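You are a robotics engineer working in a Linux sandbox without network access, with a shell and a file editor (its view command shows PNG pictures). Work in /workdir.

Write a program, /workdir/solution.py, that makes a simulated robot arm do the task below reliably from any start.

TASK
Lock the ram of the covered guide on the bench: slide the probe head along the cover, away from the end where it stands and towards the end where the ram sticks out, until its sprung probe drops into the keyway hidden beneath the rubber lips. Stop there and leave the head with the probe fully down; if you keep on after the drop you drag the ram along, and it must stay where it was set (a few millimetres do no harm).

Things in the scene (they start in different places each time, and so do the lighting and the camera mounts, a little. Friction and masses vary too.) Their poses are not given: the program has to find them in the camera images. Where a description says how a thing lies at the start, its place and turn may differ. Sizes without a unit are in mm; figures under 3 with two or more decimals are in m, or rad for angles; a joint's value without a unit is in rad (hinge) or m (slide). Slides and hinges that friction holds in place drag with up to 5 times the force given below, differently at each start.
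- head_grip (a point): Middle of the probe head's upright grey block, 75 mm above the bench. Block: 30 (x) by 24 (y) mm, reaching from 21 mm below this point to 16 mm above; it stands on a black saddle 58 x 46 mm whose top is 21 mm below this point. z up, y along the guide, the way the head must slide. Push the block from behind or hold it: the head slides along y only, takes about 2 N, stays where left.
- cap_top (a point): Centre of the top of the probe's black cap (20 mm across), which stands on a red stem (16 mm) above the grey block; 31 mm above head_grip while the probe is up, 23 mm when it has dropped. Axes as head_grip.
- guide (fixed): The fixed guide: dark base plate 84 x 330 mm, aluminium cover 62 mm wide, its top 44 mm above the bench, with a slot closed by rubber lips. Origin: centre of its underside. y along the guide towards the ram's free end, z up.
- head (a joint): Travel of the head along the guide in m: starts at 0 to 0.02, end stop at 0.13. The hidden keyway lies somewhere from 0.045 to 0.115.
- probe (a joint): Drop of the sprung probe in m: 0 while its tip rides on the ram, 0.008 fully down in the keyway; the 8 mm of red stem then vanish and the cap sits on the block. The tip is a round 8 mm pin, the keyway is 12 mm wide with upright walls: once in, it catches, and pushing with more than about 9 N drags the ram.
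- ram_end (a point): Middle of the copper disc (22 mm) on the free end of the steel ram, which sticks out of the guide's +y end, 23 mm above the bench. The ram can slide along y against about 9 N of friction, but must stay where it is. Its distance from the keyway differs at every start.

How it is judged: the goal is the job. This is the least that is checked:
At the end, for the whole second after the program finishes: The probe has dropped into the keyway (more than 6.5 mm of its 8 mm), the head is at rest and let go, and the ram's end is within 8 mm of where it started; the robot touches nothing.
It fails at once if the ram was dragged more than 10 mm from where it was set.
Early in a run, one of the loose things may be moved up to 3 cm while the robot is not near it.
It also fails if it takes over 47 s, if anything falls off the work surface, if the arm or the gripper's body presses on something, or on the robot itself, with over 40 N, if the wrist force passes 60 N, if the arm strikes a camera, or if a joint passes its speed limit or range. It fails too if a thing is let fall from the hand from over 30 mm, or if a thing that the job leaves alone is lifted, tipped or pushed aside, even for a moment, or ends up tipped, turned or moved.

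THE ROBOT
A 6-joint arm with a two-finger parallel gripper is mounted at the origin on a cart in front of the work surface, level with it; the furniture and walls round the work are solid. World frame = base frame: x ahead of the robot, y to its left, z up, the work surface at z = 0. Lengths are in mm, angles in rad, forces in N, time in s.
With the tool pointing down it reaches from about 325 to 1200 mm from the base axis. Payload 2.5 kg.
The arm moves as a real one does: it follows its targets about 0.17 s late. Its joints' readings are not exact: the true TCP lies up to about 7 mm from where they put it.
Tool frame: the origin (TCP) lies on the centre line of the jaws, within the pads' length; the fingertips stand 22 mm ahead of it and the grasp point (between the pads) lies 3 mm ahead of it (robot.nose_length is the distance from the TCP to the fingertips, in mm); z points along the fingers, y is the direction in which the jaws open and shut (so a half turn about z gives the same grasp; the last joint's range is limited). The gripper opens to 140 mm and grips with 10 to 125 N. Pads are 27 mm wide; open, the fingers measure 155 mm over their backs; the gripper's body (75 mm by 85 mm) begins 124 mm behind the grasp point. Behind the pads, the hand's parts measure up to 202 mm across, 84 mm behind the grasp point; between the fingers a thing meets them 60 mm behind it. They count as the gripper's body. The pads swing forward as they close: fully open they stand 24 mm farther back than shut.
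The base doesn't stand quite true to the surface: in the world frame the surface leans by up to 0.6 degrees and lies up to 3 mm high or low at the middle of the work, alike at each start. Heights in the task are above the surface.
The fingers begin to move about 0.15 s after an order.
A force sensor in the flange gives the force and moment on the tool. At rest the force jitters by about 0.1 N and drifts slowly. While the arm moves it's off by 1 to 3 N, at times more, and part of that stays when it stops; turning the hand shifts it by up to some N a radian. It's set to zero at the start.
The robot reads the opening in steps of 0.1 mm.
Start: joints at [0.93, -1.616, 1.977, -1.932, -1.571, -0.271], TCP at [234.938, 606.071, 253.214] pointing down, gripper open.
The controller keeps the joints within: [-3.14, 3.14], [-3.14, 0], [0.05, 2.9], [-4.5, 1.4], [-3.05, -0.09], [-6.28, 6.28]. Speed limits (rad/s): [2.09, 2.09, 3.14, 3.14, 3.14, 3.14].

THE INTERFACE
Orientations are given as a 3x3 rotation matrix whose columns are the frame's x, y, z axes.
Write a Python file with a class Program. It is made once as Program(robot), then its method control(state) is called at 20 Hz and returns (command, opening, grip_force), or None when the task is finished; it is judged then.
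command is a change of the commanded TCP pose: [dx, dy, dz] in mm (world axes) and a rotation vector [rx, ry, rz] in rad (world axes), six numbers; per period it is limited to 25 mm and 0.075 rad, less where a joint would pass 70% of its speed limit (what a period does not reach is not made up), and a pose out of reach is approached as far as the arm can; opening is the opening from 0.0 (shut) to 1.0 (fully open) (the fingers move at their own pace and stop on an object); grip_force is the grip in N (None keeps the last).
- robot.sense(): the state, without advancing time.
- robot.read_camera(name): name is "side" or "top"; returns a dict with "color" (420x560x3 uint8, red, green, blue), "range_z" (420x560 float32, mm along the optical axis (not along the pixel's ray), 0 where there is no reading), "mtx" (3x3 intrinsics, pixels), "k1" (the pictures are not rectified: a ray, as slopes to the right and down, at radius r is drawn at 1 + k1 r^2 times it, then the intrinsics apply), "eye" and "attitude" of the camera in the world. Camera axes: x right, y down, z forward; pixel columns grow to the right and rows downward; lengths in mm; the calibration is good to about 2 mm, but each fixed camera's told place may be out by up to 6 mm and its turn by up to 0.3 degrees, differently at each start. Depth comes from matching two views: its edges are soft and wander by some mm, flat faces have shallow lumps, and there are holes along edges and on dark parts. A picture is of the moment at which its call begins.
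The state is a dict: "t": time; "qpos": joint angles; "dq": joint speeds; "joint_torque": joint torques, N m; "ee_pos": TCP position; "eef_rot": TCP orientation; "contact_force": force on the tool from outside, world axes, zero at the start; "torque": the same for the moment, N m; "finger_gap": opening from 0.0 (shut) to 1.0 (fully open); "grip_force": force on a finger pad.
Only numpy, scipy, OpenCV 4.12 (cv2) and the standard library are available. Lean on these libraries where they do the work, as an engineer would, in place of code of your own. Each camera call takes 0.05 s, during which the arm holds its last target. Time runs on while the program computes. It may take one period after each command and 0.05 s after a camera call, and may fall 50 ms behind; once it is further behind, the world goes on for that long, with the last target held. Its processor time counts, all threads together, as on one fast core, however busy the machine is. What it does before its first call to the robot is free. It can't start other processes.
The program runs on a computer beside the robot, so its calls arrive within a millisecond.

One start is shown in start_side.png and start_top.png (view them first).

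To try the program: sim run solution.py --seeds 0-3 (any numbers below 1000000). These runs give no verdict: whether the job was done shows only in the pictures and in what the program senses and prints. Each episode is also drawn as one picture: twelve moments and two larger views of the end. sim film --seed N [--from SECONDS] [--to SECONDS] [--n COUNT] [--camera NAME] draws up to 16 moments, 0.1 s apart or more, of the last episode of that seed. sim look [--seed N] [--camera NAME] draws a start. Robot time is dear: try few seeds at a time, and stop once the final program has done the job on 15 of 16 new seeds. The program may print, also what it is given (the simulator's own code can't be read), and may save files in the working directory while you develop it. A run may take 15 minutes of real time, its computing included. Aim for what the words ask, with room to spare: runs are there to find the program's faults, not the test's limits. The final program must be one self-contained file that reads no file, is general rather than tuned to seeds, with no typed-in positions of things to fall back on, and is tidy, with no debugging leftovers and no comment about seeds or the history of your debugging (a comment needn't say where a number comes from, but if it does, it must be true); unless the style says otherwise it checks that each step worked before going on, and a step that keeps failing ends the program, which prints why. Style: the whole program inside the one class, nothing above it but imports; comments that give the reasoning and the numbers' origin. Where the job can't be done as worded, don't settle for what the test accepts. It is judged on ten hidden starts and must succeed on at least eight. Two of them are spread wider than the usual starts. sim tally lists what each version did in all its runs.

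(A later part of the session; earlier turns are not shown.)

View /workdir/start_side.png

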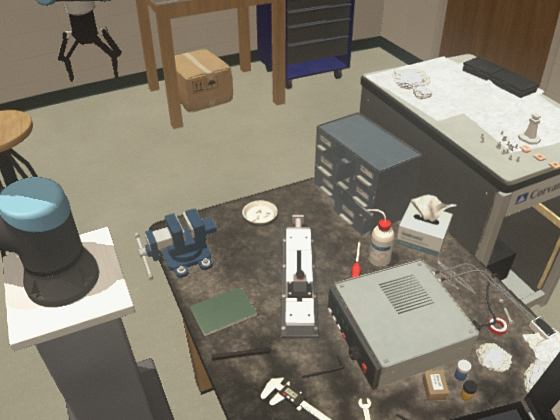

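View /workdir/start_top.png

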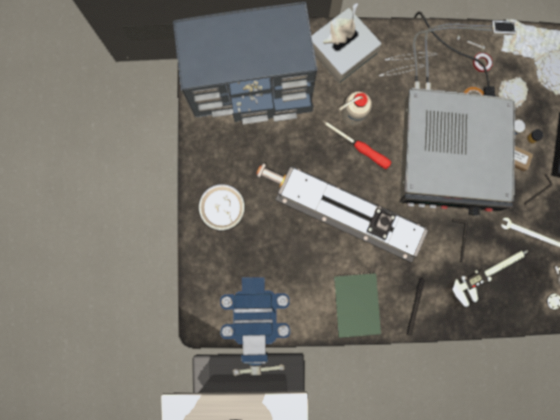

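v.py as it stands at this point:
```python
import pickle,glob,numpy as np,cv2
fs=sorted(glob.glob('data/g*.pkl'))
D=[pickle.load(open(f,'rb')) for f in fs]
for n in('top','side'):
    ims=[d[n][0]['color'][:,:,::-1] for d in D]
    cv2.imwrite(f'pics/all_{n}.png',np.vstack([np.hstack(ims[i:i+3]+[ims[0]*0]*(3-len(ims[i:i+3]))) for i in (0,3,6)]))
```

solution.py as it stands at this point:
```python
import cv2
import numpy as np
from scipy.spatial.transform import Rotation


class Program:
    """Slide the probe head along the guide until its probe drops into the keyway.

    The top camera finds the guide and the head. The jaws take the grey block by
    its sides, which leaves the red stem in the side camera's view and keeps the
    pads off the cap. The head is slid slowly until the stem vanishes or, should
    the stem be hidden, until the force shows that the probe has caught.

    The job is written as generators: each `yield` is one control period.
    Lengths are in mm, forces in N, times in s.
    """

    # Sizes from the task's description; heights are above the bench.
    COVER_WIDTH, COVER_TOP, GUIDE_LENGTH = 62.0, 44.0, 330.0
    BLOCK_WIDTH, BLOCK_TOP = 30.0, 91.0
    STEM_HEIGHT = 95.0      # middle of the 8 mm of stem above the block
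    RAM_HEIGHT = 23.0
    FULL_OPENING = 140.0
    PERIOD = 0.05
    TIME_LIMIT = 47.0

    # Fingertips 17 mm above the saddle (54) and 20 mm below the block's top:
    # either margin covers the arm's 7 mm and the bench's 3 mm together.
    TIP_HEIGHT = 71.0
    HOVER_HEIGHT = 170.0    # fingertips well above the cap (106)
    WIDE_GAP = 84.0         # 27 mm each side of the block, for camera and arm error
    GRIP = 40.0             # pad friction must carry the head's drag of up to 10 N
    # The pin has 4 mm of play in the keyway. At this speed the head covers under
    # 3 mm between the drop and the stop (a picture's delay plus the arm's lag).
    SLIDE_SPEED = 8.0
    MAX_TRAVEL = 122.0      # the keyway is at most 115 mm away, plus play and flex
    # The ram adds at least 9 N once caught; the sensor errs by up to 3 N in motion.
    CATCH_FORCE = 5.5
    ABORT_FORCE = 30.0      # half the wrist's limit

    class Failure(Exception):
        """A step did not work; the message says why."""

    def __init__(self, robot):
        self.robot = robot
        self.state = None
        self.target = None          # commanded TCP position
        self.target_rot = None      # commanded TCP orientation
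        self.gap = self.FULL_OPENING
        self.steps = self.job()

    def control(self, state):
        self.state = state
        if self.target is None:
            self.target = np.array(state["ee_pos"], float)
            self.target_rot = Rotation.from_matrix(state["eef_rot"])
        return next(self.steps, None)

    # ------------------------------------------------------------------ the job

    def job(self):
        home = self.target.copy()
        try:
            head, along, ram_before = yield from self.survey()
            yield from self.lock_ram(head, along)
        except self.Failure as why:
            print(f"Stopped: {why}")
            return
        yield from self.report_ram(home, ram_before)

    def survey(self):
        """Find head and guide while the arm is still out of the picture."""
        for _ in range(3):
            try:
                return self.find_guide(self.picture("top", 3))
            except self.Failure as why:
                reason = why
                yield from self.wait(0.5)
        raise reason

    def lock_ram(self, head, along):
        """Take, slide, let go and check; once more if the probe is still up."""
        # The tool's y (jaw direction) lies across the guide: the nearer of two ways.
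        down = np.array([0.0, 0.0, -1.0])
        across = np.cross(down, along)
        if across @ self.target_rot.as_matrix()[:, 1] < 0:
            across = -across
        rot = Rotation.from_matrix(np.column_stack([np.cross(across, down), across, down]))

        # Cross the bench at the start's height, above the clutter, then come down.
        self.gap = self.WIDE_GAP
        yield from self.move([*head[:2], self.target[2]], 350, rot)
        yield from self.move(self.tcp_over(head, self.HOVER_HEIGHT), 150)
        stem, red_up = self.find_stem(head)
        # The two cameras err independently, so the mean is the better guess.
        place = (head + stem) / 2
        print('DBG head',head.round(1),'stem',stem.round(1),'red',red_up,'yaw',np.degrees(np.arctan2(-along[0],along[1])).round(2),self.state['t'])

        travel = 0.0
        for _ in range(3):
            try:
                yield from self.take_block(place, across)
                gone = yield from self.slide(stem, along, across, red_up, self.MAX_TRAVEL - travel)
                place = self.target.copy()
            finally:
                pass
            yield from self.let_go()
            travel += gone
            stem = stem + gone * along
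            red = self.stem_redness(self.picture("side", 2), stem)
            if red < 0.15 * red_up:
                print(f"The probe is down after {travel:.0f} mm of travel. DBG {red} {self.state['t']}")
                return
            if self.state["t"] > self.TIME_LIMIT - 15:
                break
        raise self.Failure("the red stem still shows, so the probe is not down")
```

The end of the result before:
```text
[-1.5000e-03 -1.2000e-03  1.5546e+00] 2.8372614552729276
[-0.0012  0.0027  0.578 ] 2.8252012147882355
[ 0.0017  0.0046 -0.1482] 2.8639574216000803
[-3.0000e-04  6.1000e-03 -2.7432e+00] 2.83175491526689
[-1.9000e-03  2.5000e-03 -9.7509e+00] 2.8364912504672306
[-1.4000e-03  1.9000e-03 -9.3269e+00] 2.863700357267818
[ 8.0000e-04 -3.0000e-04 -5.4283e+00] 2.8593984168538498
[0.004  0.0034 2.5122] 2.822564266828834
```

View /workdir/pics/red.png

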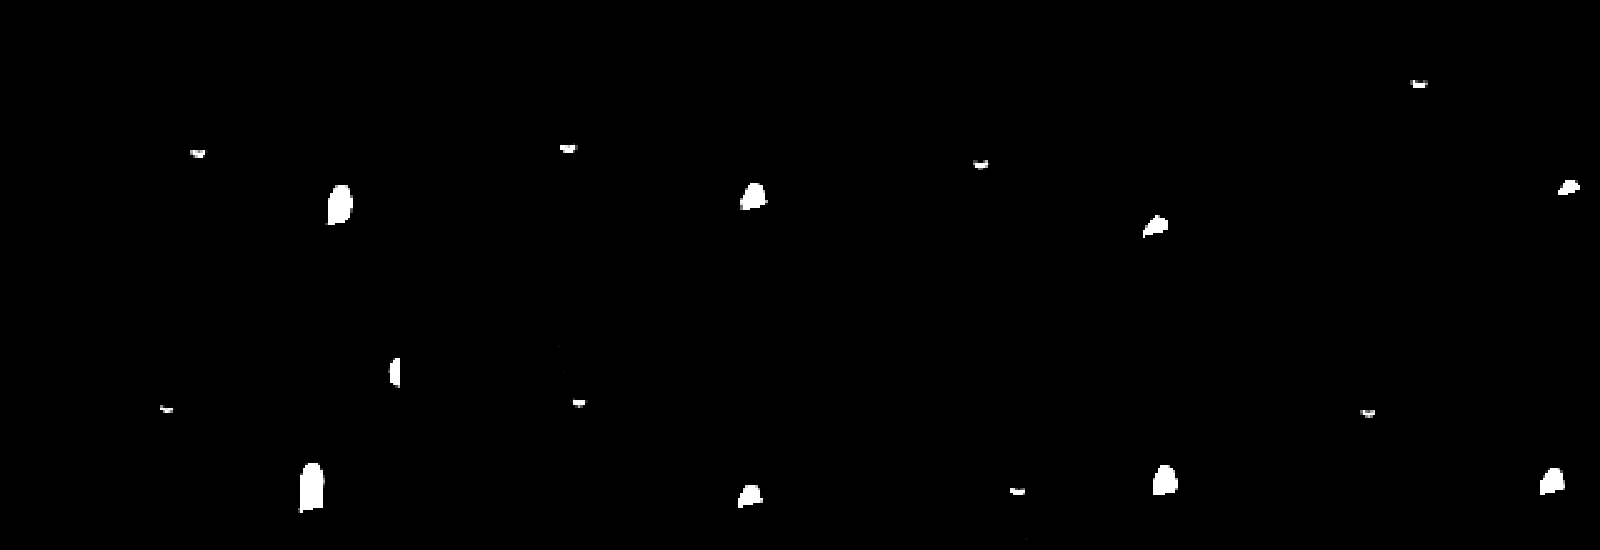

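```bash
cd /workdir; cat > solution.py <<'E'
import cv2
import numpy as np
from scipy import ndimage
from scipy.spatial.transform import Rotation


class Program:
    """Slide the probe head along the guide until its probe drops into the keyway.

    The top camera finds the guide and the head. The jaws take the grey block by
    its sides, which leaves the red stem in the side camera's view and keeps the
    pads off the cap. The head is slid slowly until the stem vanishes or, should
    the stem be hidden, until the force shows that the probe has caught.

    The job is written as generators: each `yield` is one control period.
    Lengths are in mm, forces in N, times in s.
    """

    # Sizes from the task's description; heights are above the bench.
    COVER_WIDTH, COVER_TOP, GUIDE_LENGTH = 62.0, 44.0, 330.0
    BLOCK_WIDTH = 30.0
    STEM_HEIGHT = 95.0      # middle of the 8 mm of stem above the block's top (91)
    FULL_OPENING = 140.0
    PERIOD = 0.05
    TIME_LIMIT = 47.0

    # Fingertips 17 mm above the saddle (54) and 20 mm below the block's top:
    # either margin covers the arm's 7 mm and the bench's 3 mm together.
    TIP_HEIGHT = 71.0
    HOVER_HEIGHT = 150.0    # fingertips well above the cap (106)
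    WIDE_GAP = 80.0         # 25 mm each side of the block, for camera and arm error
    LIGHT_GRIP = 10.0       # the gripper's least, so that the first pad lands softly
    FIRM_GRIP = 40.0        # pad friction must carry the head's drag of up to 10 N
    # The pin has 4 mm of play in the keyway. At this speed the head covers under
    # 3 mm between the drop and the stop (a picture's delay plus the arm's lag).
    SLIDE_SPEED = 8.0
    MAX_TRAVEL = 122.0      # the keyway is at most 115 mm away, plus play and flex
    # The ram adds at least 9 N once caught; the sensor errs by up to 3 N in motion.
    CATCH_FORCE = 5.5
    ABORT_FORCE = 30.0      # half the wrist's limit

    class Failure(Exception):
        """A step did not work; the message says why."""

    def __init__(self, robot):
        self.robot = robot
        self.state = None
        self.target = None          # commanded TCP position
        self.target_rot = None      # commanded TCP orientation
        self.gap = self.FULL_OPENING
        self.grip = self.LIGHT_GRIP
        self.force_zero = np.zeros(3)
        self.steps = self.job()

    def control(self, state):
        self.state = state
        if self.target is None:
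            self.target = np.array(state["ee_pos"], float)
            self.target_rot = Rotation.from_matrix(state["eef_rot"])
        return next(self.steps, None)

    # ------------------------------------------------------------------ the job

    def job(self):
        try:
            yield from self.survey()
            yield from self.approach()
        except self.Failure as why:
            print(f"Stopped: {why}")
            return
        for _ in range(3):
            try:
                yield from self.take_block()
                yield from self.slide()
                why = "the red stem still shows, so the probe is not down"
            except self.Failure as failure:
                why = failure
            yield from self.let_go()
            if self.redness(self.picture("side", 2), self.stem()) < 0.1 * self.red_when_up:
                print(f"The probe is down after {self.travel:.0f} mm of travel.")
                return
            # Another try needs about 8 s of handling and the rest of the slide.
            needed = 8 + (self.MAX_TRAVEL - self.travel) / self.SLIDE_SPEED
            if self.state["t"] + needed > self.TIME_LIMIT:
                break
        print(f"Stopped: {why}")

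    def survey(self):
        """Find guide, head and stem while the arm is still out of the pictures."""
        self.travel = 0.0
        for tries_left in (2, 1, 0):
            try:
                self.head, self.along = self.find_guide(self.picture("top", 3))
                self.stem_start = self.find_stem(self.picture("side", 2), self.head)
                break
            except self.Failure:
                if not tries_left:
                    raise
                yield from self.wait(0.5)
        # The jaws open across the guide; of the two ways, take the smaller turn.
        self.across = np.cross(self.along, [0, 0, 1])
        if self.across @ self.target_rot.as_matrix()[:, 1] < 0:
            self.across = -self.across

    def approach(self):
        """Cross the bench at the start's height, above the clutter; hover over the head."""
        down = np.array([0.0, 0.0, -1.0])
        rot = Rotation.from_matrix(
            np.column_stack([np.cross(self.across, down), self.across, down]))
        self.gap = self.WIDE_GAP
        yield from self.move([*self.head[:2], self.target[2]], 300, rot)
        yield from self.move(self.over_head(self.HOVER_HEIGHT), 150)
        # Look again, in case the head was shifted meanwhile. This is also the
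        # stem's look, in the hand's shade, that the final check compares with.
        side = self.picture("side", 2)
        shift = (self.find_stem(side, self.stem_start) - self.stem_start) @ self.along
        self.head = self.head + shift * self.along
        self.stem_start = self.stem_start + shift * self.along
        self.red_when_up = self.redness(side, self.stem())

    def take_block(self):
        """Come down astride the block and close on it, centring the hand by feel."""
        yield from self.move(self.over_head(self.HOVER_HEIGHT), 50)
        yield from self.zero_force()
        yield from self.move(self.over_head(self.TIP_HEIGHT), 50, force_limit=10)
        yield from self.zero_force()

        deadline = self.state["t"] + 7
        calm = 0
        while calm < 6:
            if self.state["t"] > deadline:
                raise self.Failure("the jaws did not settle on the block")
            side_force = self.force() @ self.across
            opening = self.state["finger_gap"] * self.FULL_OPENING
            if opening < self.BLOCK_WIDTH - 8:
                raise self.Failure("the jaws closed on nothing")
            if abs(side_force) < 4:
                self.gap = max(self.gap - 1.2, self.BLOCK_WIDTH - 12)
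            closed = self.gap <= self.BLOCK_WIDTH - 12 and opening < self.BLOCK_WIDTH + 3
            if closed:
                self.grip = min(self.grip + 3, self.FIRM_GRIP)
            held = closed and self.grip == self.FIRM_GRIP and abs(side_force) < 3
            calm = calm + 1 if held else 0
            yield self.step(self.give_way())

    def slide(self):
        """Carry the head forward until the probe is seen to drop or felt to catch."""
        start = self.state["ee_pos"] - self.travel * self.along
        red_held = self.redness(self.picture("side", 2), self.stem())
        # On a much-turned guide a pad may hide the stem; then only the force counts.
        in_view = red_held > 0.3 * self.red_when_up
        history = []
        while True:
            for _ in range(2):
                advance = self.SLIDE_SPEED * 1.5 * self.PERIOD * self.along
                yield self.step(advance + self.give_way())
                self.travel = (self.state["ee_pos"] - start) @ self.along
                history.append((self.travel, -self.force() @ self.along))
            if np.linalg.norm(self.force()) > self.ABORT_FORCE:
                raise self.Failure("the head is jammed")
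            if self.travel > self.MAX_TRAVEL:
                raise self.Failure("no keyway was found along the head's travel")
            red = self.redness(self.picture("side"), self.stem())
            self.dbg = (red, red_held)
            if self.has_caught(np.array(history)) or (in_view and red < 0.1 * red_held):
                break
        # Take back what the lagging arm has not yet done, so that it stops here.
        lead = (self.target - self.state["ee_pos"]) @ self.along
        yield self.step(-lead * self.along)
        yield from self.wait(0.3)

    def has_caught(self, history):
        """Whether the push, in rows of (travel, force), has risen above the head's drag."""
        travel, push = history.T
        earlier = push[(travel > travel[0] + 4) & (travel > travel[-1] - 20)
                       & (travel < travel[-1] - 4)]
        return len(earlier) >= 5 and push[-2:].min() > np.median(earlier) + self.CATCH_FORCE

    def let_go(self):
        """Open the jaws, then rise straight up clear of the head."""
        self.gap, self.grip = self.WIDE_GAP, self.LIGHT_GRIP
        yield from self.wait(0.9)
        yield from self.move([*self.target[:2], self.over_head(self.HOVER_HEIGHT)[2]], 100)
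        yield from self.wait(0.3)

    def over_head(self, tip_height):
        """TCP position that puts the fingertips over the head at this height."""
        x, y, _ = self.head + self.travel * self.along
        return np.array([x, y, tip_height + self.robot.nose_length])

    def stem(self):
        """Where the side camera should now see the stem."""
        return self.stem_start + self.travel * self.along

    # ------------------------------------------------------------------- motion

    def step(self, shift=(0, 0, 0), turn=(0, 0, 0)):
        """One period's command, with the commanded pose kept up to date."""
        self.target = self.target + shift
        self.target_rot = Rotation.from_rotvec(turn) * self.target_rot
        return np.r_[shift, turn], self.gap / self.FULL_OPENING, self.grip

    def wait(self, seconds):
        for _ in range(round(seconds / self.PERIOD)):
            yield self.step()

    def move(self, goal, speed, rot=None, force_limit=ABORT_FORCE):
        """Go straight to the goal at this mean speed, easing in and out; check arrival."""
        shift = np.asarray(goal) - self.target
        turn = np.zeros(3) if rot is None else (rot * self.target_rot.inv()).as_rotvec()
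        seconds = max(np.linalg.norm(shift) / speed, np.linalg.norm(turn) / 0.6, 0.2)
        progress = (1 - np.cos(np.linspace(0, np.pi, int(seconds / self.PERIOD) + 2))) / 2
        # The closing periods of standstill let the lagging arm catch up.
        for share in np.r_[np.diff(progress), np.zeros(7)]:
            if np.linalg.norm(self.force()) > force_limit:
                yield self.step(self.state["ee_pos"] - self.target)
                raise self.Failure("the hand met something on its way")
            yield self.step(share * shift, share * turn)
        if np.linalg.norm(self.state["ee_pos"] - goal) > 5:
            raise self.Failure("the arm did not reach its goal")

    def force(self):
        return self.state["contact_force"] - self.force_zero

    def zero_force(self):
        """Take out the offset that moving and turning leave in the sensor."""
        readings = []
        for _ in range(3):
            yield self.step()
            readings.append(self.state["contact_force"])
        self.force_zero = np.mean(readings, axis=0)

    def give_way(self):
        """A small step across the guide that eases the side force on the block."""
        side_force = self.force() @ self.across
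        excess = side_force - np.clip(side_force, -1, 1)
        return np.clip(0.02 * excess, -0.4, 0.4) * self.across

    # --------------------------------------------------------------- perception

    def picture(self, name, count=1):
        """A camera's picture, averaged over some frames; depth holes stay 0."""
        frames = [self.robot.read_camera(name) for _ in range(count)]
        depths = np.array([f["range_z"] for f in frames])
        return dict(frames[0],
                    color=np.mean([f["color"] for f in frames], axis=0, dtype=np.float32),
                    range_z=depths.sum(0) / np.maximum((depths > 0).sum(0), 1))

    @staticmethod
    def project(cam, points):
        """Pixels (column, row) at which world points are drawn."""
        local = (points - cam["eye"]) @ cam["attitude"]
        slopes = local[..., :2] / local[..., 2:]
        slopes = slopes * (1 + cam["k1"] * (slopes ** 2).sum(-1, keepdims=True))
        return slopes * np.diag(cam["mtx"])[:2] + cam["mtx"][:2, 2]

    @staticmethod
    def rays(cam, pixels):
        """World rays through pixels (column, row), per mm along the optical axis."""
        slopes = cv2.undistortPoints(np.float32(pixels).reshape(-1, 1, 2), cam["mtx"],
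                                     np.array([cam["k1"], 0, 0, 0]))[:, 0]
        return np.c_[slopes, np.ones(len(slopes))] @ cam["attitude"].T

    def at_height(self, cam, pixels, height):
        """Points where the pixels' rays cross a known height: truer than the depth."""
        rays = self.rays(cam, pixels)
        return cam["eye"] + rays * ((height - cam["eye"][2]) / rays[:, 2:])

    def find_guide(self, cam):
        """The head's place and the unit vector along the guide towards the ram's end."""
        depth = cam["range_z"]
        rows, cols = np.indices(depth.shape)
        pixels = np.c_[cols.ravel(), rows.ravel()]
        z = cam["eye"][2] + self.rays(cam, pixels)[:, 2].reshape(depth.shape) * depth
        # The depth is offset by up to about 10 mm, so count heights from the bench.
        height = z - np.median(z[(abs(z) < 25) & (depth > 0)])
        height = cv2.medianBlur(np.float32(np.where(depth > 0, height, 0)), 3)
        on_cover = self.at_height(cam, pixels, self.COVER_TOP)[:, :2].reshape(*depth.shape, 2)

        # The cover is the bright, long patch at its known height. Closing bridges
        # its dark slot and the head; see cover_patch for how it is told from others.
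        level = abs(height - self.COVER_TOP) < 14
        level = ndimage.binary_opening(level, np.ones((5, 5)))
        centre, axis = self.match_cover(cam, level)
        for _ in range(2):
            centre, axis = self.fit_cover_edges(cam, centre, axis)

        offset = on_cover - centre
        lengthwise, sideways = offset @ axis, offset @ [axis[1], -axis[0]]
        # Only block and cap rise more than 75 mm above the bench over the cover.
        tall = (height > 75) & (abs(sideways) < 35) & (abs(lengthwise) < 130)
        if not 60 < tall.sum() < 400:
            raise self.Failure("no probe head was seen on the guide")
        head = self.at_height(cam, np.c_[cols[tall], rows[tall]], self.STEM_HEIGHT).mean(0)
        place = (head[:2] - centre) @ axis
        # The head starts at the end away from the ram, which must show beyond the other.
        sense = -np.sign(place)
        beyond = sense * lengthwise - self.GUIDE_LENGTH / 2
        ram = (beyond > 3) & (beyond < 25) & (abs(sideways) < 15) & (height > 18)
        self.dbg = (centre, place, tall.sum(), ram.sum(), (head[:2] - centre) @ [axis[1], -axis[0]])
        if ram.sum() < 15:
            raise self.Failure("no ram was seen at the guide's far end")
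        return np.r_[centre + place * axis, self.STEM_HEIGHT], np.r_[sense * axis, 0]

    def plan_view(self, cam, image, xy):
        """The image sampled at a grid of world (x, y) places at the cover's height."""
        points = np.dstack([xy, np.full(xy.shape[:2], self.COVER_TOP)])
        return cv2.remap(np.float32(image), np.float32(self.project(cam, points)), None,
                         cv2.INTER_LINEAR)

    def match_cover(self, cam, level):
        """Rough centre and axis of the cover, by matching its outline at every turn."""
        cell = 4.0
        rows, cols = level.shape
        corners = self.at_height(cam, [[0, 0], [cols - 1, rows - 1]], self.COVER_TOP)[:, :2]
        grid = np.dstack(np.meshgrid(*map(np.arange, corners.min(0), corners.max(0), [cell] * 2)))
        plan = self.plan_view(cam, level, grid)
        reach = 48                  # cells: half the guide's length and a border
        offset = cell * np.dstack(np.meshgrid(*[np.arange(-reach, reach + 1)] * 2))
        best = (0, None, None)
        for angle in np.radians(np.arange(0, 180, 4)):
            axis = np.array([np.cos(angle), np.sin(angle)])
            outside = np.maximum(abs(offset @ axis) - self.GUIDE_LENGTH / 2,
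                                 abs(offset @ [axis[1], -axis[0]]) - self.COVER_WIDTH / 2)
            # Share of the outline that is filled, less that of a border round it.
            inside, border = outside < 0, (outside > 0) & (outside < 20)
            kernel = np.float32(inside / inside.sum() - border / border.sum())
            score = cv2.filter2D(plan, -1, kernel, borderType=cv2.BORDER_CONSTANT)
            _, peak, _, (col, row) = cv2.minMaxLoc(score)
            if peak > best[0]:
                best = (peak, grid[row, col], axis)
        self.dbg0 = best[0]
        if best[0] < 0.5:
            raise self.Failure("the guide was not found on the bench")
        return best[1:]

    def fit_cover_edges(self, cam, centre, axis):
        """Refine the centre line from the bright cover's two long edges."""
        normal = np.array([axis[1], -axis[0]])
        stations, offsets = np.arange(-140, 141, 4.0), np.arange(-50, 50.1, 0.5)
        xy = centre + stations[:, None, None] * axis + offsets[:, None] * normal
        strip = self.plan_view(cam, cam["color"].mean(2), xy)
        slope = ndimage.gaussian_filter1d(strip, 3, axis=1, order=1)
        # A step up into the cover and, one cover's width on, a step down out of it.
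        width = round(self.COVER_WIDTH / 0.5)
        middle = offsets[np.argmax(slope[:, :-width] - slope[:, width:], axis=1) + width // 2]
        points = np.float32(centre + stations[:, None] * axis + middle[:, None] * normal)
        line = cv2.fitLine(points, cv2.DIST_HUBER, 1.0, 0.01, 0.001).ravel().astype(float)
        axis, point = line[:2], line[2:]
        return point + ((centre - point) @ axis) * axis, axis

    def red_patch(self, cam, point, reach):
        """How red each pixel within reach of a world point's image is, and the pixels."""
        col, row = np.round(self.project(cam, point)).astype(int)
        rows, cols = np.mgrid[row - reach:row + reach + 1, col - reach:col + reach + 1]
        height, width = cam["range_z"].shape
        color = cam["color"][rows.clip(0, height - 1), cols.clip(0, width - 1)]
        # Even in warm light, grey and brown parts stay under this ratio of 1.5.
        red = np.maximum(color[..., 0] - 1.5 * color[..., 1:].max(-1), 0)
        return red, np.dstack([cols, rows])

    def redness(self, cam, stem):
        """Amount of red in a window just larger than the stem (about 7 pixels wide)."""
        return self.red_patch(cam, stem, 6)[0].sum()

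    def find_stem(self, cam, near):
        """The stem's place as the side camera has it: the small red spot nearest `near`."""
        red, pixels = self.red_patch(cam, near, 20)
        labels, count = ndimage.label(red > 5, np.ones((3, 3)))
        spots = [np.average(pixels[labels == k], axis=0, weights=red[labels == k])
                 for k in range(1, count + 1) if 4 <= (labels == k).sum() <= 40]
        if not spots:
            raise self.Failure("the probe's red stem was not seen")
        places = self.at_height(cam, spots, self.STEM_HEIGHT)
        return places[np.argmin(np.linalg.norm(places - near, axis=1))]
E
cat > off.py <<'E'
import pickle,glob,numpy as np,time,cv2
from solution import Program
np.set_printoptions(precision=1,suppress=True)
cv2.setNumThreads(1)
for f in sorted(glob.glob('data/g*.pkl')):
    d=pickle.load(open(f,'rb'))
    class R:
        i=0
        def read_camera(s,n): s.i+=1; return d[n][s.i%2]
    p=Program(R());t=time.time()
    h,a=p.find_guide(p.picture('top',2));t=time.time()-t
    t2=time.time();s=p.picture('side');st=p.find_stem(s,h);t2=time.time()-t2
    print(h,round(np.degrees(np.arctan2(-a[0],a[1])),2),round(p.dbg0,2),p.dbg[0],np.array(p.dbg[1:]),st-h,p.redness(s,st),round(t,2),round(t2,3))
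E
python3 off.py
cat > mkdev.sh <<'E'
cp solution.py dev.py
cat >> dev.py <<'F'

import pickle,time
_Base=Program
class Program(_Base):
    def __init__(s,robot):
        super().__init__(robot); s.log=[]; s.pics={}; s.dbg=None; s.reds=[]; s.marks=[]
    def redness(s,cam,stem):
        r=super().redness(cam,stem)
        c,w=np.round(s.project(cam,stem)).astype(int)
        s.reds.append((s.state['t'],s.travel,r,cam['color'][w-20:w+21,c-20:c+21].astype(np.uint8)))
        return r
    def job(s):
        home=s.target.copy(); rot=s.target_rot
        s.pics['a']=s.picture('top',2)
        yield from super().job()
        s.tend=s.state['t']
        s.pics['side']=s.picture('side',1)
        if s.tend<39:
            yield from s.move([*s.target[:2],home[2]],200)
            yield from s.move(home,350,rot)
            s.pics['b']=s.picture('top',2)
        k=int(time.time()*1000)
        print('LOG',k,'t',round(s.tend,1))
        pickle.dump(dict(log=s.log,pics=s.pics,reds=s.reds,head=s.head,along=s.along,across=s.across,tend=s.tend,travel=s.travel),open(f'/workdir/data/r{k}.pkl','wb'))
    def control(s,st):
        r=super().control(st)
        s.log.append(np.r_[st['t'],st['ee_pos'],s.target,s.force(),st['finger_gap']*140,s.gap,st['grip_force'],s.grip])
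        return r
F
E
sh mkdev.sh
```

```text
[ 544.4 -245.6   95. ] 3.83 0.82 [ 539.5 -172. ] [ 73.7 142.   70.    1.7] [ -2.6 -10.4   0. ] 762.5 0.61 0.006
[ 518.8 -228.4   95. ] 4.63 0.84 [ 514.3 -172.7] [ 55.9 154.   83.   -0.9] [-10.9 -11.7  -0. ] 1019.5 0.57 0.005
[ 541.  -226.1   95. ] 2.54 0.86 [ 538.2 -162.5] [ 63.7 155.   86.    0.9] [-4.4 -2.5  0. ] 890.5 0.57 0.005
[ 586.2 -181.5   95. ] 19.73 0.82 [ 560.2 -109.2] [ 76.8 171.   71.    0.4] [  2.  -23.5   0. ] 1115.0 0.58 0.004
[ 540.1 -201.3   95. ] 7.32 0.84 [ 531.5 -134.4] [ 67.4 168.   63.    0.9] [ -1.6 -14.1   0. ] 367.5 0.58 0.004
[ 534.9 -191.6   95. ] -16.77 0.84 [ 556.7 -119.2] [-75.5 171.   76.   -1.9] [-2.7 -4.5  0. ] 593.5 0.59 0.005
[ 519.9 -318.4   95. ] 2.79 0.83 [ 516.2 -243.7] [ 74.8 163.   67.   -1.4] [-0.2 -3.1  0. ] 977.0 0.56 0.004
[ 529.5 -214.    95. ] -1.45 0.85 [ 531.2 -146.5] [-67.5 180.   66.   -1.7] [-9.1 -7.5 -0. ] 529.0 0.63 0.004
```

```bash
cd /workdir; sim run dev.py --seeds 0-1; ls pics
cat > plot.py <<'E'
import pickle,glob,sys,numpy as np,cv2
from solution import Program
n=int(sys.argv[1]); rows=[]
P=Program(None)
def ramshift(d):
    out=[]
    for k in 'ab':
        if k not in d['pics']: return np.nan
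        cam=d['pics'][k]; s=np.arange(215,360,.25); o=np.arange(-6,6.1,1)
        pts=d['head']+s[:,None,None]*d['along']+o[:,None]*d['across']; pts[...,2]=28
        out.append(cv2.remap(cam['color'].mean(2),np.float32(P.project(cam,pts)),None,1).mean(1))
    g=[np.gradient(x) for x in out]
    i=np.where(out[0]>0.5*(np.percentile(out[0],90)+out[0][-60:].min()))[0]
    i=i[np.r_[np.diff(i)>40,True]][0]
    a=g[0][i-40:i+20]; 
    sh=range(-40,min(60,len(s)-i-20)); sc=[a@g[1][i-40+k:i+20+k] for k in sh]
    return sh[int(np.argmax(sc))]*.25
for f in sorted(glob.glob('data/r*.pkl'))[-n:]:
    d=pickle.load(open(f,'rb')); L=np.array(d['log']); L=L[L[:,0]<=d['tend']]
    W=1200;im=np.full((240,W,3),255,np.uint8);T=max(30,d['tend'])
    def pl(t,v,c): cv2.polylines(im,[np.int32(np.c_[t/T*W,170-v*8])],False,c,1)
    for v in range(-5,21,5): pl(np.array([0,T]),np.array([v,v]),(200,200,200) if v else (90,90,90))
    for t in range(0,int(T),5): cv2.putText(im,str(t),(int(t/T*W),235),0,.4,(0,0,0))
    F=L[:,7:10];pl(L[:,0],-F@d['along'],(255,0,0));pl(L[:,0],F@d['across'],(0,160,0));pl(L[:,0],F[:,2],(200,0,200))
    pl(L[:,0],L[:,10]/10,(0,0,0));pl(L[:,0],np.clip((L[:,1:4]-d['head'])@d['across'],-30,30),(0,180,220))
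    R=d['reds'];pl(np.array([r[0] for r in R]),np.array([r[2] for r in R])/R[0][2]*15,(0,0,255))
    cv2.putText(im,f,(5,12),0,.4,(0,0,0))
    th=[cv2.resize(R[i][3][...,::-1],(120,120),interpolation=0) for i in (0,1,-4,-3,-2,-1)]
    rows.append(np.hstack([im,np.vstack([np.hstack(th[:3]),np.hstack(th[3:])])]))
    print(f,'t %.1f travel %.1f yaw %.0f ramshift %.2f'%(d['tend'],d['travel'],np.degrees(np.arctan2(-d['along'][0],d['along'][1])),ramshift(d)),'red',[int(R[i][2]) for i in (0,1,-4,-3,-2,-1)],'maxF',abs(F).max(0).round(1))
cv2.imwrite('pics/plot.png',np.vstack(rows))
E
python3 plot.py 2
```

View /workdir/pics/plot.png

```text
seed 0: stopped at 27.23 s: the program stopped with an error, or used up its computing time (27.23 s, 0.48 s of it while the program computed)
  peaks (forces smoothed over 0.04 s; joint_speed as a share of its limit): {'wrist_N': 10.34, 'joint_speed': 0.57}
  printed:
    Traceback (most recent call last):
      File "/workdir/dev.py", line 401, in control
        r=super().control(st)
      File "/workdir/dev.py", line 60, in control
        return next(self.steps, None)
      File "/workdir/dev.py", line 395, in job
        yield from s.move(home,350,rot)
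      File "/workdir/dev.py", line 220, in move
        raise self.Failure("the arm did not reach its goal")
    program.Program.Failure: the arm did not reach its goal
    The probe is down after 73 mm of travel.
seed 1: stopped at 26.27 s: the program stopped with an error, or used up its computing time (26.27 s, 0.37 s of it while the program computed)
  peaks (forces smoothed over 0.04 s; joint_speed as a share of its limit): {'wrist_N': 26.87, 'joint_speed': 0.52}
  printed:
    Traceback (most recent call last):
      File "/workdir/dev.py", line 401, in control
        r=super().control(st)
      File "/workdir/dev.py", line 60, in control
        return next(self.steps, None)
      File "/workdir/dev.py", line 395, in job
        yield from s.move(home,350,rot)
      File "/workdir/dev.py", line 220, in move
        raise self.Failure("the arm did not reach its goal")
    program.Program.Failure: the arm did not reach its goal
    The probe is down after 57 mm of travel.
seed 0 drawn, picture: /workdir/pics/film_10_0.png
seed 1 drawn, picture: /workdir/pics/film_10_1.png
2 run
all_side.png
all_top.png
film_10_0.png
film_10_1.png
red.png
z.png
Traceback (most recent call last):
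  File "/workdir/plot.py", line 31, in <module>
    cv2.imwrite('pics/plot.png',np.vstack(rows))
                                ~~~~~~~~~^^^^^^
ValueError: need at least one array to concatenate
```

```text
The path /workdir/pics/plot.png does not exist. Please provide a valid path.
```

```bash
cd /workdir; sed -i 's/home,350,rot/home,270,rot/' mkdev.sh; sed -i 's/self.target\[2\]\], 300, rot/self.target[2]], 260, rot/' solution.py; sh mkdev.sh; sim run dev.py --seeds 1-3; python3 plot.py 3
```

View /workdir/pics/plot.png

View /workdir/pics/film_10_1.png

```text
seed 1: ran (28.96 s, 0.41 s of it while the program computed)
  peaks (forces smoothed over 0.04 s; joint_speed as a share of its limit): {'wrist_N': 22.45, 'joint_speed': 0.44}
  printed:
    The probe is down after 58 mm of travel.
    LOG 1799222346789 t 23.3
seed 2: ran (27.32 s, 0.57 s of it while the program computed)
  peaks (forces smoothed over 0.04 s; joint_speed as a share of its limit): {'wrist_N': 17.72, 'joint_speed': 0.47}
  printed:
    The probe is down after 50 mm of travel.
    LOG 1799222343650 t 21.5
seed 3: ran (30.89 s, 0.49 s of it while the program computed)
  peaks (forces smoothed over 0.04 s; joint_speed as a share of its limit): {'wrist_N': 22.72, 'joint_speed': 0.47}
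  printed:
    The probe is down after 74 mm of travel.
    LOG 1799222355604 t 25.0
seed 1 drawn, picture: /workdir/pics/film_13_1.png
seed 2 drawn, picture: /workdir/pics/film_13_2.png
seed 3 drawn, picture: /workdir/pics/film_13_3.png
3 run
data/r1799222343650.pkl t 21.5 travel 49.8 yaw 3 ramshift 0.00 red [889, 978, 804, 336, 0, 0] maxF [13.   5.9 13. ]
Traceback (most recent call last):
  File "/workdir/plot.py", line 30, in <module>
    print(f,'t %.1f travel %.1f yaw %.0f ramshift %.2f'%(d['tend'],d['travel'],np.degrees(np.arctan2(-d['along'][0],d['along'][1])),ramshift(d)),'red',[int(R[i][2]) for i in (0,1,-4,-3,-2,-1)],'maxF',abs(F).max(0).round(1))
                                                                                                                                    ~~~~~~~~^^^
  File "/workdir/plot.py", line 16, in ramshift
    sh=range(-40,min(60,len(s)-i-20)); sc=[a@g[1][i-40+k:i+20+k] for k in sh]
                                           ~^~~~~~~~~~~~~~~~~~~~
ValueError: matmul: Input operand 1 has a mismatch in its core dimension 0, with gufunc signature (n?,k),(k,m?)->(n?,m?) (size 0 is different from 60)
```

```text
The path /workdir/pics/plot.png does not exist. Please provide a valid path.
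```

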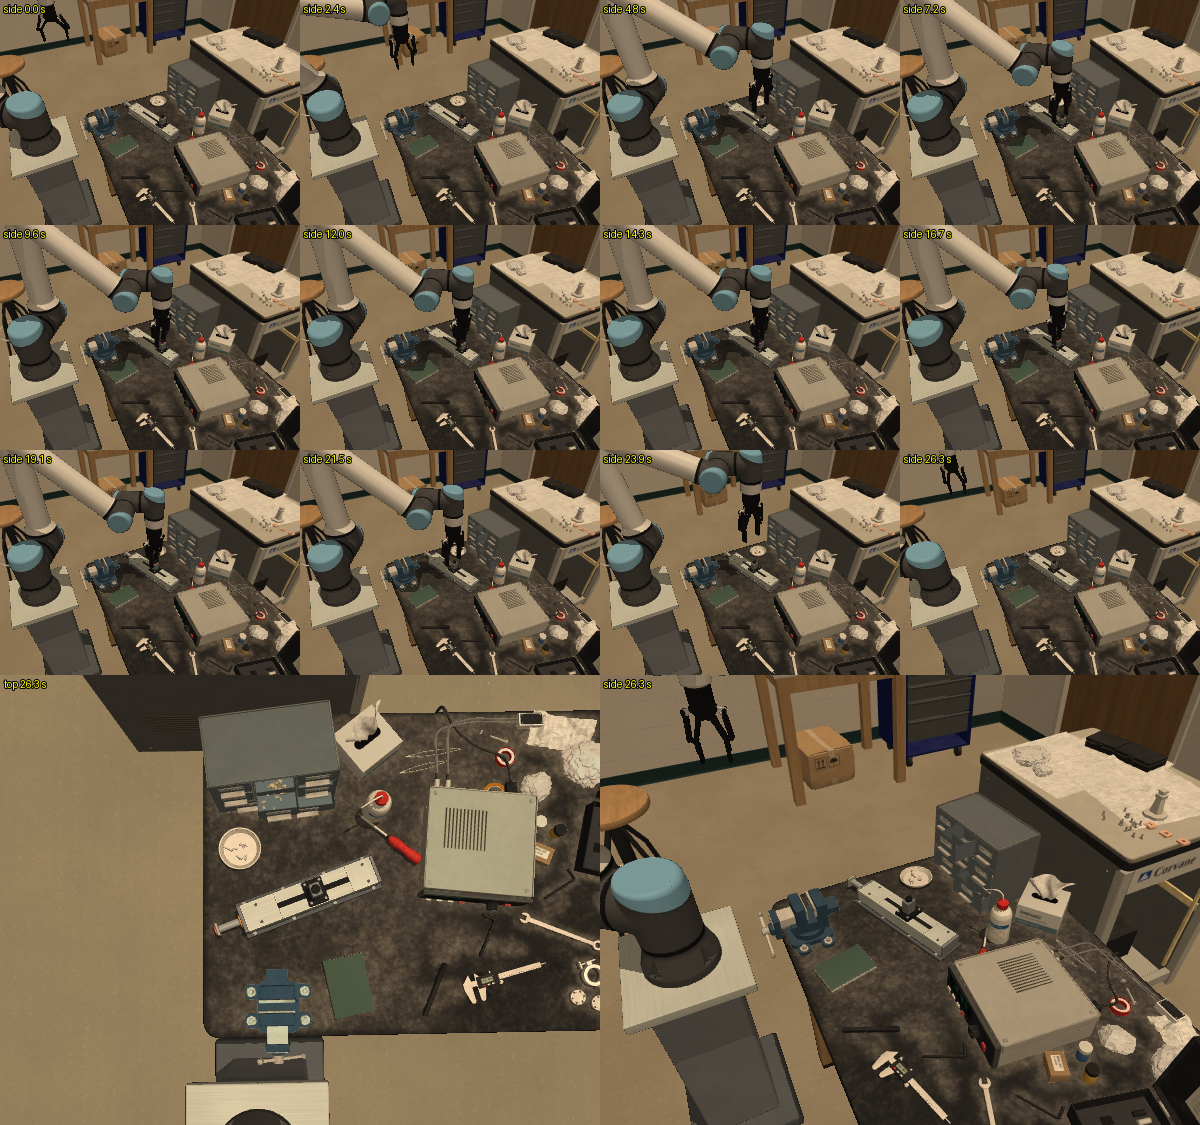

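```bash
cd /workdir; python3 - <<'E'
s=open('plot.py').read()
a=s.index("    g=[np.gradient"); b=s.index("for f in sorted")
s=s[:a]+'''    from scipy.ndimage import gaussian_filter1d as G
    g=[G(x,4,order=1) for x in out]
    # last strong bright->dark edge on the ram's line
    i=np.where(g[0][:600]<0.4*g[0][280:600].min())[0][-1]; i=i-15+np.argmin(g[0][i-15:i+1])
    j=i-20+np.argmin(g[1][i-20:i+50]); d['prof']=s[i]
    return (j-i)*.25
'''+s[b:]
s=s.replace("np.arange(215,360,.25)","np.arange(170,380,.25)").replace("'red',","'ram at',d.get('prof'),'red',")
open('plot.py','w').write(s)
E
python3 plot.py 3
```

View /workdir/pics/plot.png

```text
data/r1799222343650.pkl t 21.5 travel 49.8 yaw 3 ramshift 0.00 ram at 289.25 red [889, 978, 804, 336, 0, 0] maxF [13.   5.9 13. ]
data/r1799222346789.pkl t 23.3 travel 58.1 yaw 20 ramshift 0.00 ram at 295.5 red [1084, 1165, 1030, 763, 87, 0] maxF [17.8  8.5 18.8]
data/r1799222355604.pkl t 25.0 travel 74.0 yaw 4 ramshift 0.00 ram at 294.25 red [856, 757, 705, 689, 2, 0] maxF [20.4  8.3 16.4]
```

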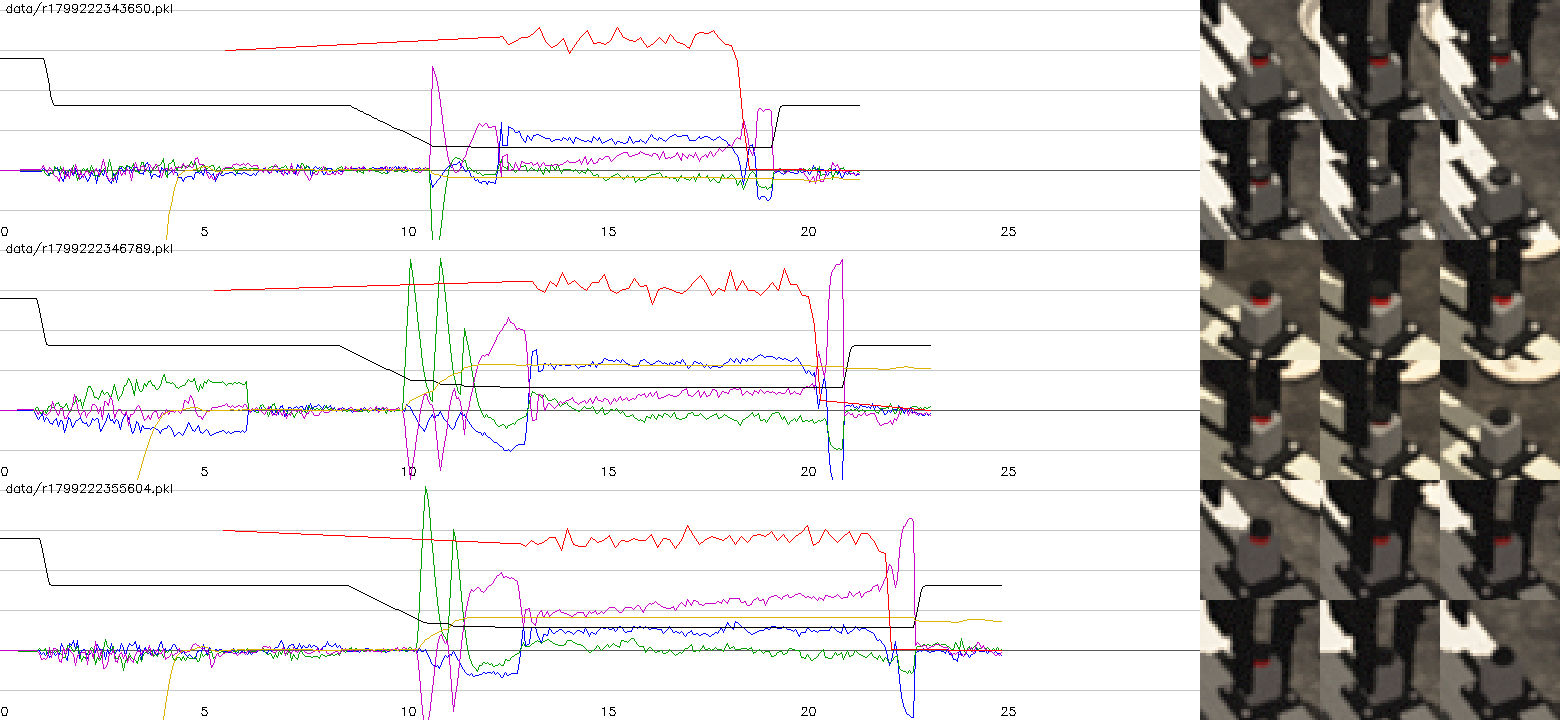

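```bash
cd /workdir; python3 - <<'E'
s=open('solution.py').read()
def rep(a,b,new):
    global s
    i=s.index(a); j=s.index(b,i); s=s[:i]+new+s[j:]
rep("    # The pin has 4 mm","    MAX_TRAVEL",'''    # The 8 mm pin has 4 mm of play in the 12 mm keyway. At this speed a picture's
    # delay and the arm's lag carry it 2 to 3 mm past the drop, short of the far wall.
    SLIDE_SPEED = 8.0
    BLIND_SPEED = 5.0       # by feel alone the pin does meet the wall, so go gently
''')
s=s.replace('''        self.force_zero = np.zeros(3)
''','''        self.force_zero = np.zeros(3)
        self.travel = 0.0           # how far the head has been slid
        self.pushes = []            # (travel, pushing force) all along the slide
''')
s=s.replace('''        self.travel = 0.0
        for tries_left''','''        for tries_left''')
rep("    def job(self)","    def survey",'''    def job(self):
        try:
            yield from self.survey()
            yield from self.approach()
            yield from self.lock_ram()
            self.check_ram()
        except self.Failure as why:
            print(f"Stopped: {why}.")

    def lock_ram(self):
        """Take the head, slide it, let go and look; again if the probe is still up."""
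        for _ in range(3):
            why = "the red stem still shows, so the probe is not down"
            try:
                yield from self.take_block()
                yield from self.slide()
            except self.Failure as failure:
                why = failure
            yield from self.let_go()
            if self.redness(self.picture("side", 2), self.stem()) < 0.1 * self.red_when_up:
                print(f"The probe is down after {self.travel:.0f} mm of travel.")
                return
            if self.travel > self.MAX_TRAVEL or self.state["t"] > self.LAST_START:
                break
        raise self.Failure(why)

    def check_ram(self):
        """Match the ram's end against its first picture to see that it stayed put."""
        now, margin = self.ram_view(self.picture("top", 2)), 12
        score = cv2.matchTemplate(now, self.ram_at_start[margin:-margin], cv2.TM_CCOEFF_NORMED)
        shift = int(score.argmax()) - margin
        if score.max() < 0.7:
            print("The ram's end cannot be made out, so its place is unchecked.")
        elif abs(shift) > 5:
            raise self.Failure(f"the ram has moved by {shift} mm")
        else:
            print(f"The ram has stayed in place (moved {shift} mm).")

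''')
s=s.replace('''    TIME_LIMIT = 47.0
''','''    # Of the 47 s allowed, taking the head and letting it go need about 10.
    LAST_START, LAST_SLIDE = 35.0, 43.5
''')
s=s.replace('''                self.head, self.along = self.find_guide(self.picture("top", 3))
''','''                top = self.picture("top", 3)
                self.centre, self.along, self.head = self.find_guide(top)
''')
s=s.replace('''            self.across = -self.across

''','''            self.across = -self.across
        self.ram_at_start = self.ram_view(top)

''')
rep("        deadline = self","    def let_go",'''        # The head cannot move sideways, so the first pad to land pushes the hand over.
        # Closing pauses while that force is high; the grip firms once both pads bear.
        shut = self.BLOCK_WIDTH - 12
        deadline = min(self.state["t"] + 10, self.LAST_SLIDE)
        calm = 0
        while calm < 5:
            side_force = abs(self.force() @ self.across)
            opening = self.state["finger_gap"] * self.FULL_OPENING
            if opening < self.BLOCK_WIDTH - 8:
                raise self.Failure("the jaws closed on nothing")
            if self.state["t"] > deadline:
                raise self.Failure("the jaws did not settle on the block")
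            if side_force < 4:
                self.gap = max(self.gap - 1.2, shut)
            if self.gap == shut and opening < self.BLOCK_WIDTH + 3:
                self.grip = min(self.grip + 3, self.FIRM_GRIP)
            calm = calm + 1 if self.grip == self.FIRM_GRIP and side_force < 3 else 0
            yield self.step(self.give_way())

    def slide(self):
        """Carry the head forward until the probe is seen to drop or felt to catch."""
        start = self.state["ee_pos"] - self.travel * self.along
        red_held = self.redness(self.picture("side", 2), self.stem())
        # On a much-turned guide a pad may hide the stem; then only the force counts.
        in_view = red_held > 0.3 * self.red_when_up
        # A picture after every second step holds the arm for a third period.
        stride = self.PERIOD * (1.5 * self.SLIDE_SPEED if in_view else self.BLIND_SPEED)
        for count in itertools.count():
            yield self.step(stride * self.along + self.give_way())
            self.travel = (self.state["ee_pos"] - start) @ self.along
            self.pushes.append((self.travel, -self.force() @ self.along))
            if self.has_caught():
                # Take back what the lagging arm has yet to do, and ease off the wall.
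                lead = (self.target - self.state["ee_pos"]) @ self.along
                yield self.step(-(lead + 0.5) * self.along)
                break
            if in_view and count % 2:
                if self.redness(self.picture("side"), self.stem()) < 0.1 * red_held:
                    break
            if np.linalg.norm(self.force()) > self.ABORT_FORCE:
                raise self.Failure("the head is jammed")
            if self.travel > self.MAX_TRAVEL:
                raise self.Failure("no keyway was found along the head's travel")
            if self.state["t"] > self.LAST_SLIDE:
                raise self.Failure("time ran out before the probe dropped")
        yield from self.wait(0.3)

    def has_caught(self):
        """Whether the push has risen clearly above the head's own drag."""
        travel, push = np.array(self.pushes).T
        # The drag is read from 25 to 4 mm back, leaving out the first take-up of
        # slack. The keyway is at least 25 mm from the start, so it is known in time.
        drag = push[(travel > max(3, self.travel - 25)) & (travel < self.travel - 4)]
        return len(drag) >= 5 and push[-2:].min() > np.median(drag) + self.CATCH_FORCE

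''')
rep("    def give_way","    # ----",'''    def give_way(self):
        """A small step, across the guide and up or down, that eases the load on the block."""
        axes = np.array([self.across, [0, 0, 1]])
        load = axes @ self.force()
        # 1 N of dead band for the sensor's error. The gain is low because the arm
        # is stiff and lags, which would make a quicker loop swing.
        excess = load - np.clip(load, -1, 1)
        return np.clip([0.02, 0.005] * excess, -0.4, 0.4) @ axes

''')
s=s.replace('''        # The cover is the bright, long patch at its known height. Closing bridges
        # its dark slot and the head; see cover_patch for how it is told from others.
''','''        # What lies at the cover's height, less the thin soft edges of taller things.
''')
s=s.replace('''"""The head's place and the unit vector along the guide towards the ram's end."""''','''"""The guide's centre, its direction towards the ram's end, and the head's place."""''')
s=s.replace("        return np.r_[centre + place * axis, self.STEM_HEIGHT], np.r_[sense * axis, 0]","        return centre, np.r_[sense * axis, 0], np.r_[centre + place * axis, self.STEM_HEIGHT]")
s=s.replace('''    def red_patch''','''    def ram_view(self, cam):
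        """A strip of the picture along the ram beyond the guide's end, 1 mm to a row."""
        stations, offsets = self.GUIDE_LENGTH / 2 + np.arange(110), np.arange(-18, 19)
        xy = (self.centre + stations[:, None, None] * self.along[:2]
              + offsets[:, None] * self.across[:2])
        return self.plan_view(cam, cam["color"].mean(2), xy)

    def red_patch''')
s="".join(l for l in s.splitlines(True) if 'self.dbg' not in l)
s=s.replace("import cv2\n","import itertools\n\nimport cv2\n",1)
s=s.replace('''        # Only block and cap rise more than 75 mm above the bench over the cover.
''','''        # Only block and cap rise more than 75 mm above the bench over the cover;
        # their 30 x 24 mm fill some 170 pixels at this range.
''')
open('solution.py','w').write(s)
E
sh mkdev.sh; sed 's/in_view = red_held > 0.3/in_view = red_held > 30/' dev.py > blind.py
sim run dev.py --seeds 3-5 | grep -v drawn; sim run blind.py --seeds 6-8| grep -v drawn; sed -i 's/for i in (0,1,-4,-3,-2,-1)/for i in np.array((0,1,-4,-3,-2,-1))%len(R)/g' plot.py;  python3 plot.py 6
```

View /workdir/pics/plot.png

```text
seed 3: ran (30.87 s, 0.62 s of it while the program computed)
  peaks (forces smoothed over 0.04 s; joint_speed as a share of its limit): {'wrist_N': 22.42, 'joint_speed': 0.47}
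  printed:
    The probe is down after 74 mm of travel.
    The ram has stayed in place (moved 0 mm).
    LOG 1799222511543 t 25.0
seed 4: ran (33.03 s, 0.88 s of it while the program computed)
  peaks (forces smoothed over 0.04 s; joint_speed as a share of its limit): {'wrist_N': 21.99, 'joint_speed': 0.46}
  printed:
    The probe is down after 83 mm of travel.
    The ram has stayed in place (moved 0 mm).
    LOG 1799222527411 t 27.3
seed 5: ran (30.56 s, 0.96 s of it while the program computed)
  peaks (forces smoothed over 0.04 s; joint_speed as a share of its limit): {'wrist_N': 25.66, 'joint_speed': 0.46}
  printed:
    The probe is down after 70 mm of travel.
    The ram has stayed in place (moved 0 mm).
    LOG 1799222519398 t 24.8
3 run
seed 6: ran (38.71 s, 0.46 s of it while the program computed)
  peaks (forces smoothed over 0.04 s; joint_speed as a share of its limit): {'wrist_N': 21.78, 'joint_speed': 0.5}
  printed:
    The probe is down after 85 mm of travel.
    The ram has stayed in place (moved 0 mm).
    LOG 1799222581919 t 32.6
seed 7: ran (35.1 s, 0.5 s of it while the program computed)
  peaks (forces smoothed over 0.04 s; joint_speed as a share of its limit): {'wrist_N': 21.8, 'joint_speed': 0.47}
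  printed:
    The probe is down after 71 mm of travel.
    The ram has stayed in place (moved 0 mm).
    LOG 1799222580876 t 29.3
seed 8: ran (33.57 s, 0.47 s of it while the program computed)
  peaks (forces smoothed over 0.04 s; joint_speed as a share of its limit): {'wrist_N': 22.31, 'joint_speed': 0.45}
  printed:
    The probe is down after 61 mm of travel.
    The ram has stayed in place (moved 0 mm).
    LOG 1799222579137 t 27.8
3 run
data/r1799222511543.pkl t 25.0 travel 74.2 yaw 4 ramshift 0.00 ram at 294.25 red [866, 762, 691, 637, 4, 0] maxF [21.   3.5 11.2]
data/r1799222519398.pkl t 24.8 travel 70.4 yaw -17 ramshift -0.75 ram at 295.25 red [576, 595, 572, 343, 0, 0] maxF [20.6  8.3 15.1]
data/r1799222527411.pkl t 27.3 travel 82.5 yaw 7 ramshift -0.75 ram at 283.5 red [475, 522, 532, 378, 0, 0] maxF [20.6  5.6  9.5]
data/r1799222579137.pkl t 27.8 travel 61.0 yaw 0 ramshift -0.50 ram at 280.75 red [572, 592, 0, 572, 592, 0] maxF [20.3 12.5 13.5]
data/r1799222580876.pkl t 29.3 travel 70.7 yaw -1 ramshift -2.25 ram at 285.5 red [688, 744, 0, 688, 744, 0] maxF [18.  12.7 12.5]
data/r1799222581919.pkl t 32.6 travel 84.9 yaw 3 ramshift -0.50 ram at 292.5 red [985, 1033, 0, 985, 1033, 0] maxF [20.1 11.3 10. ]
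```

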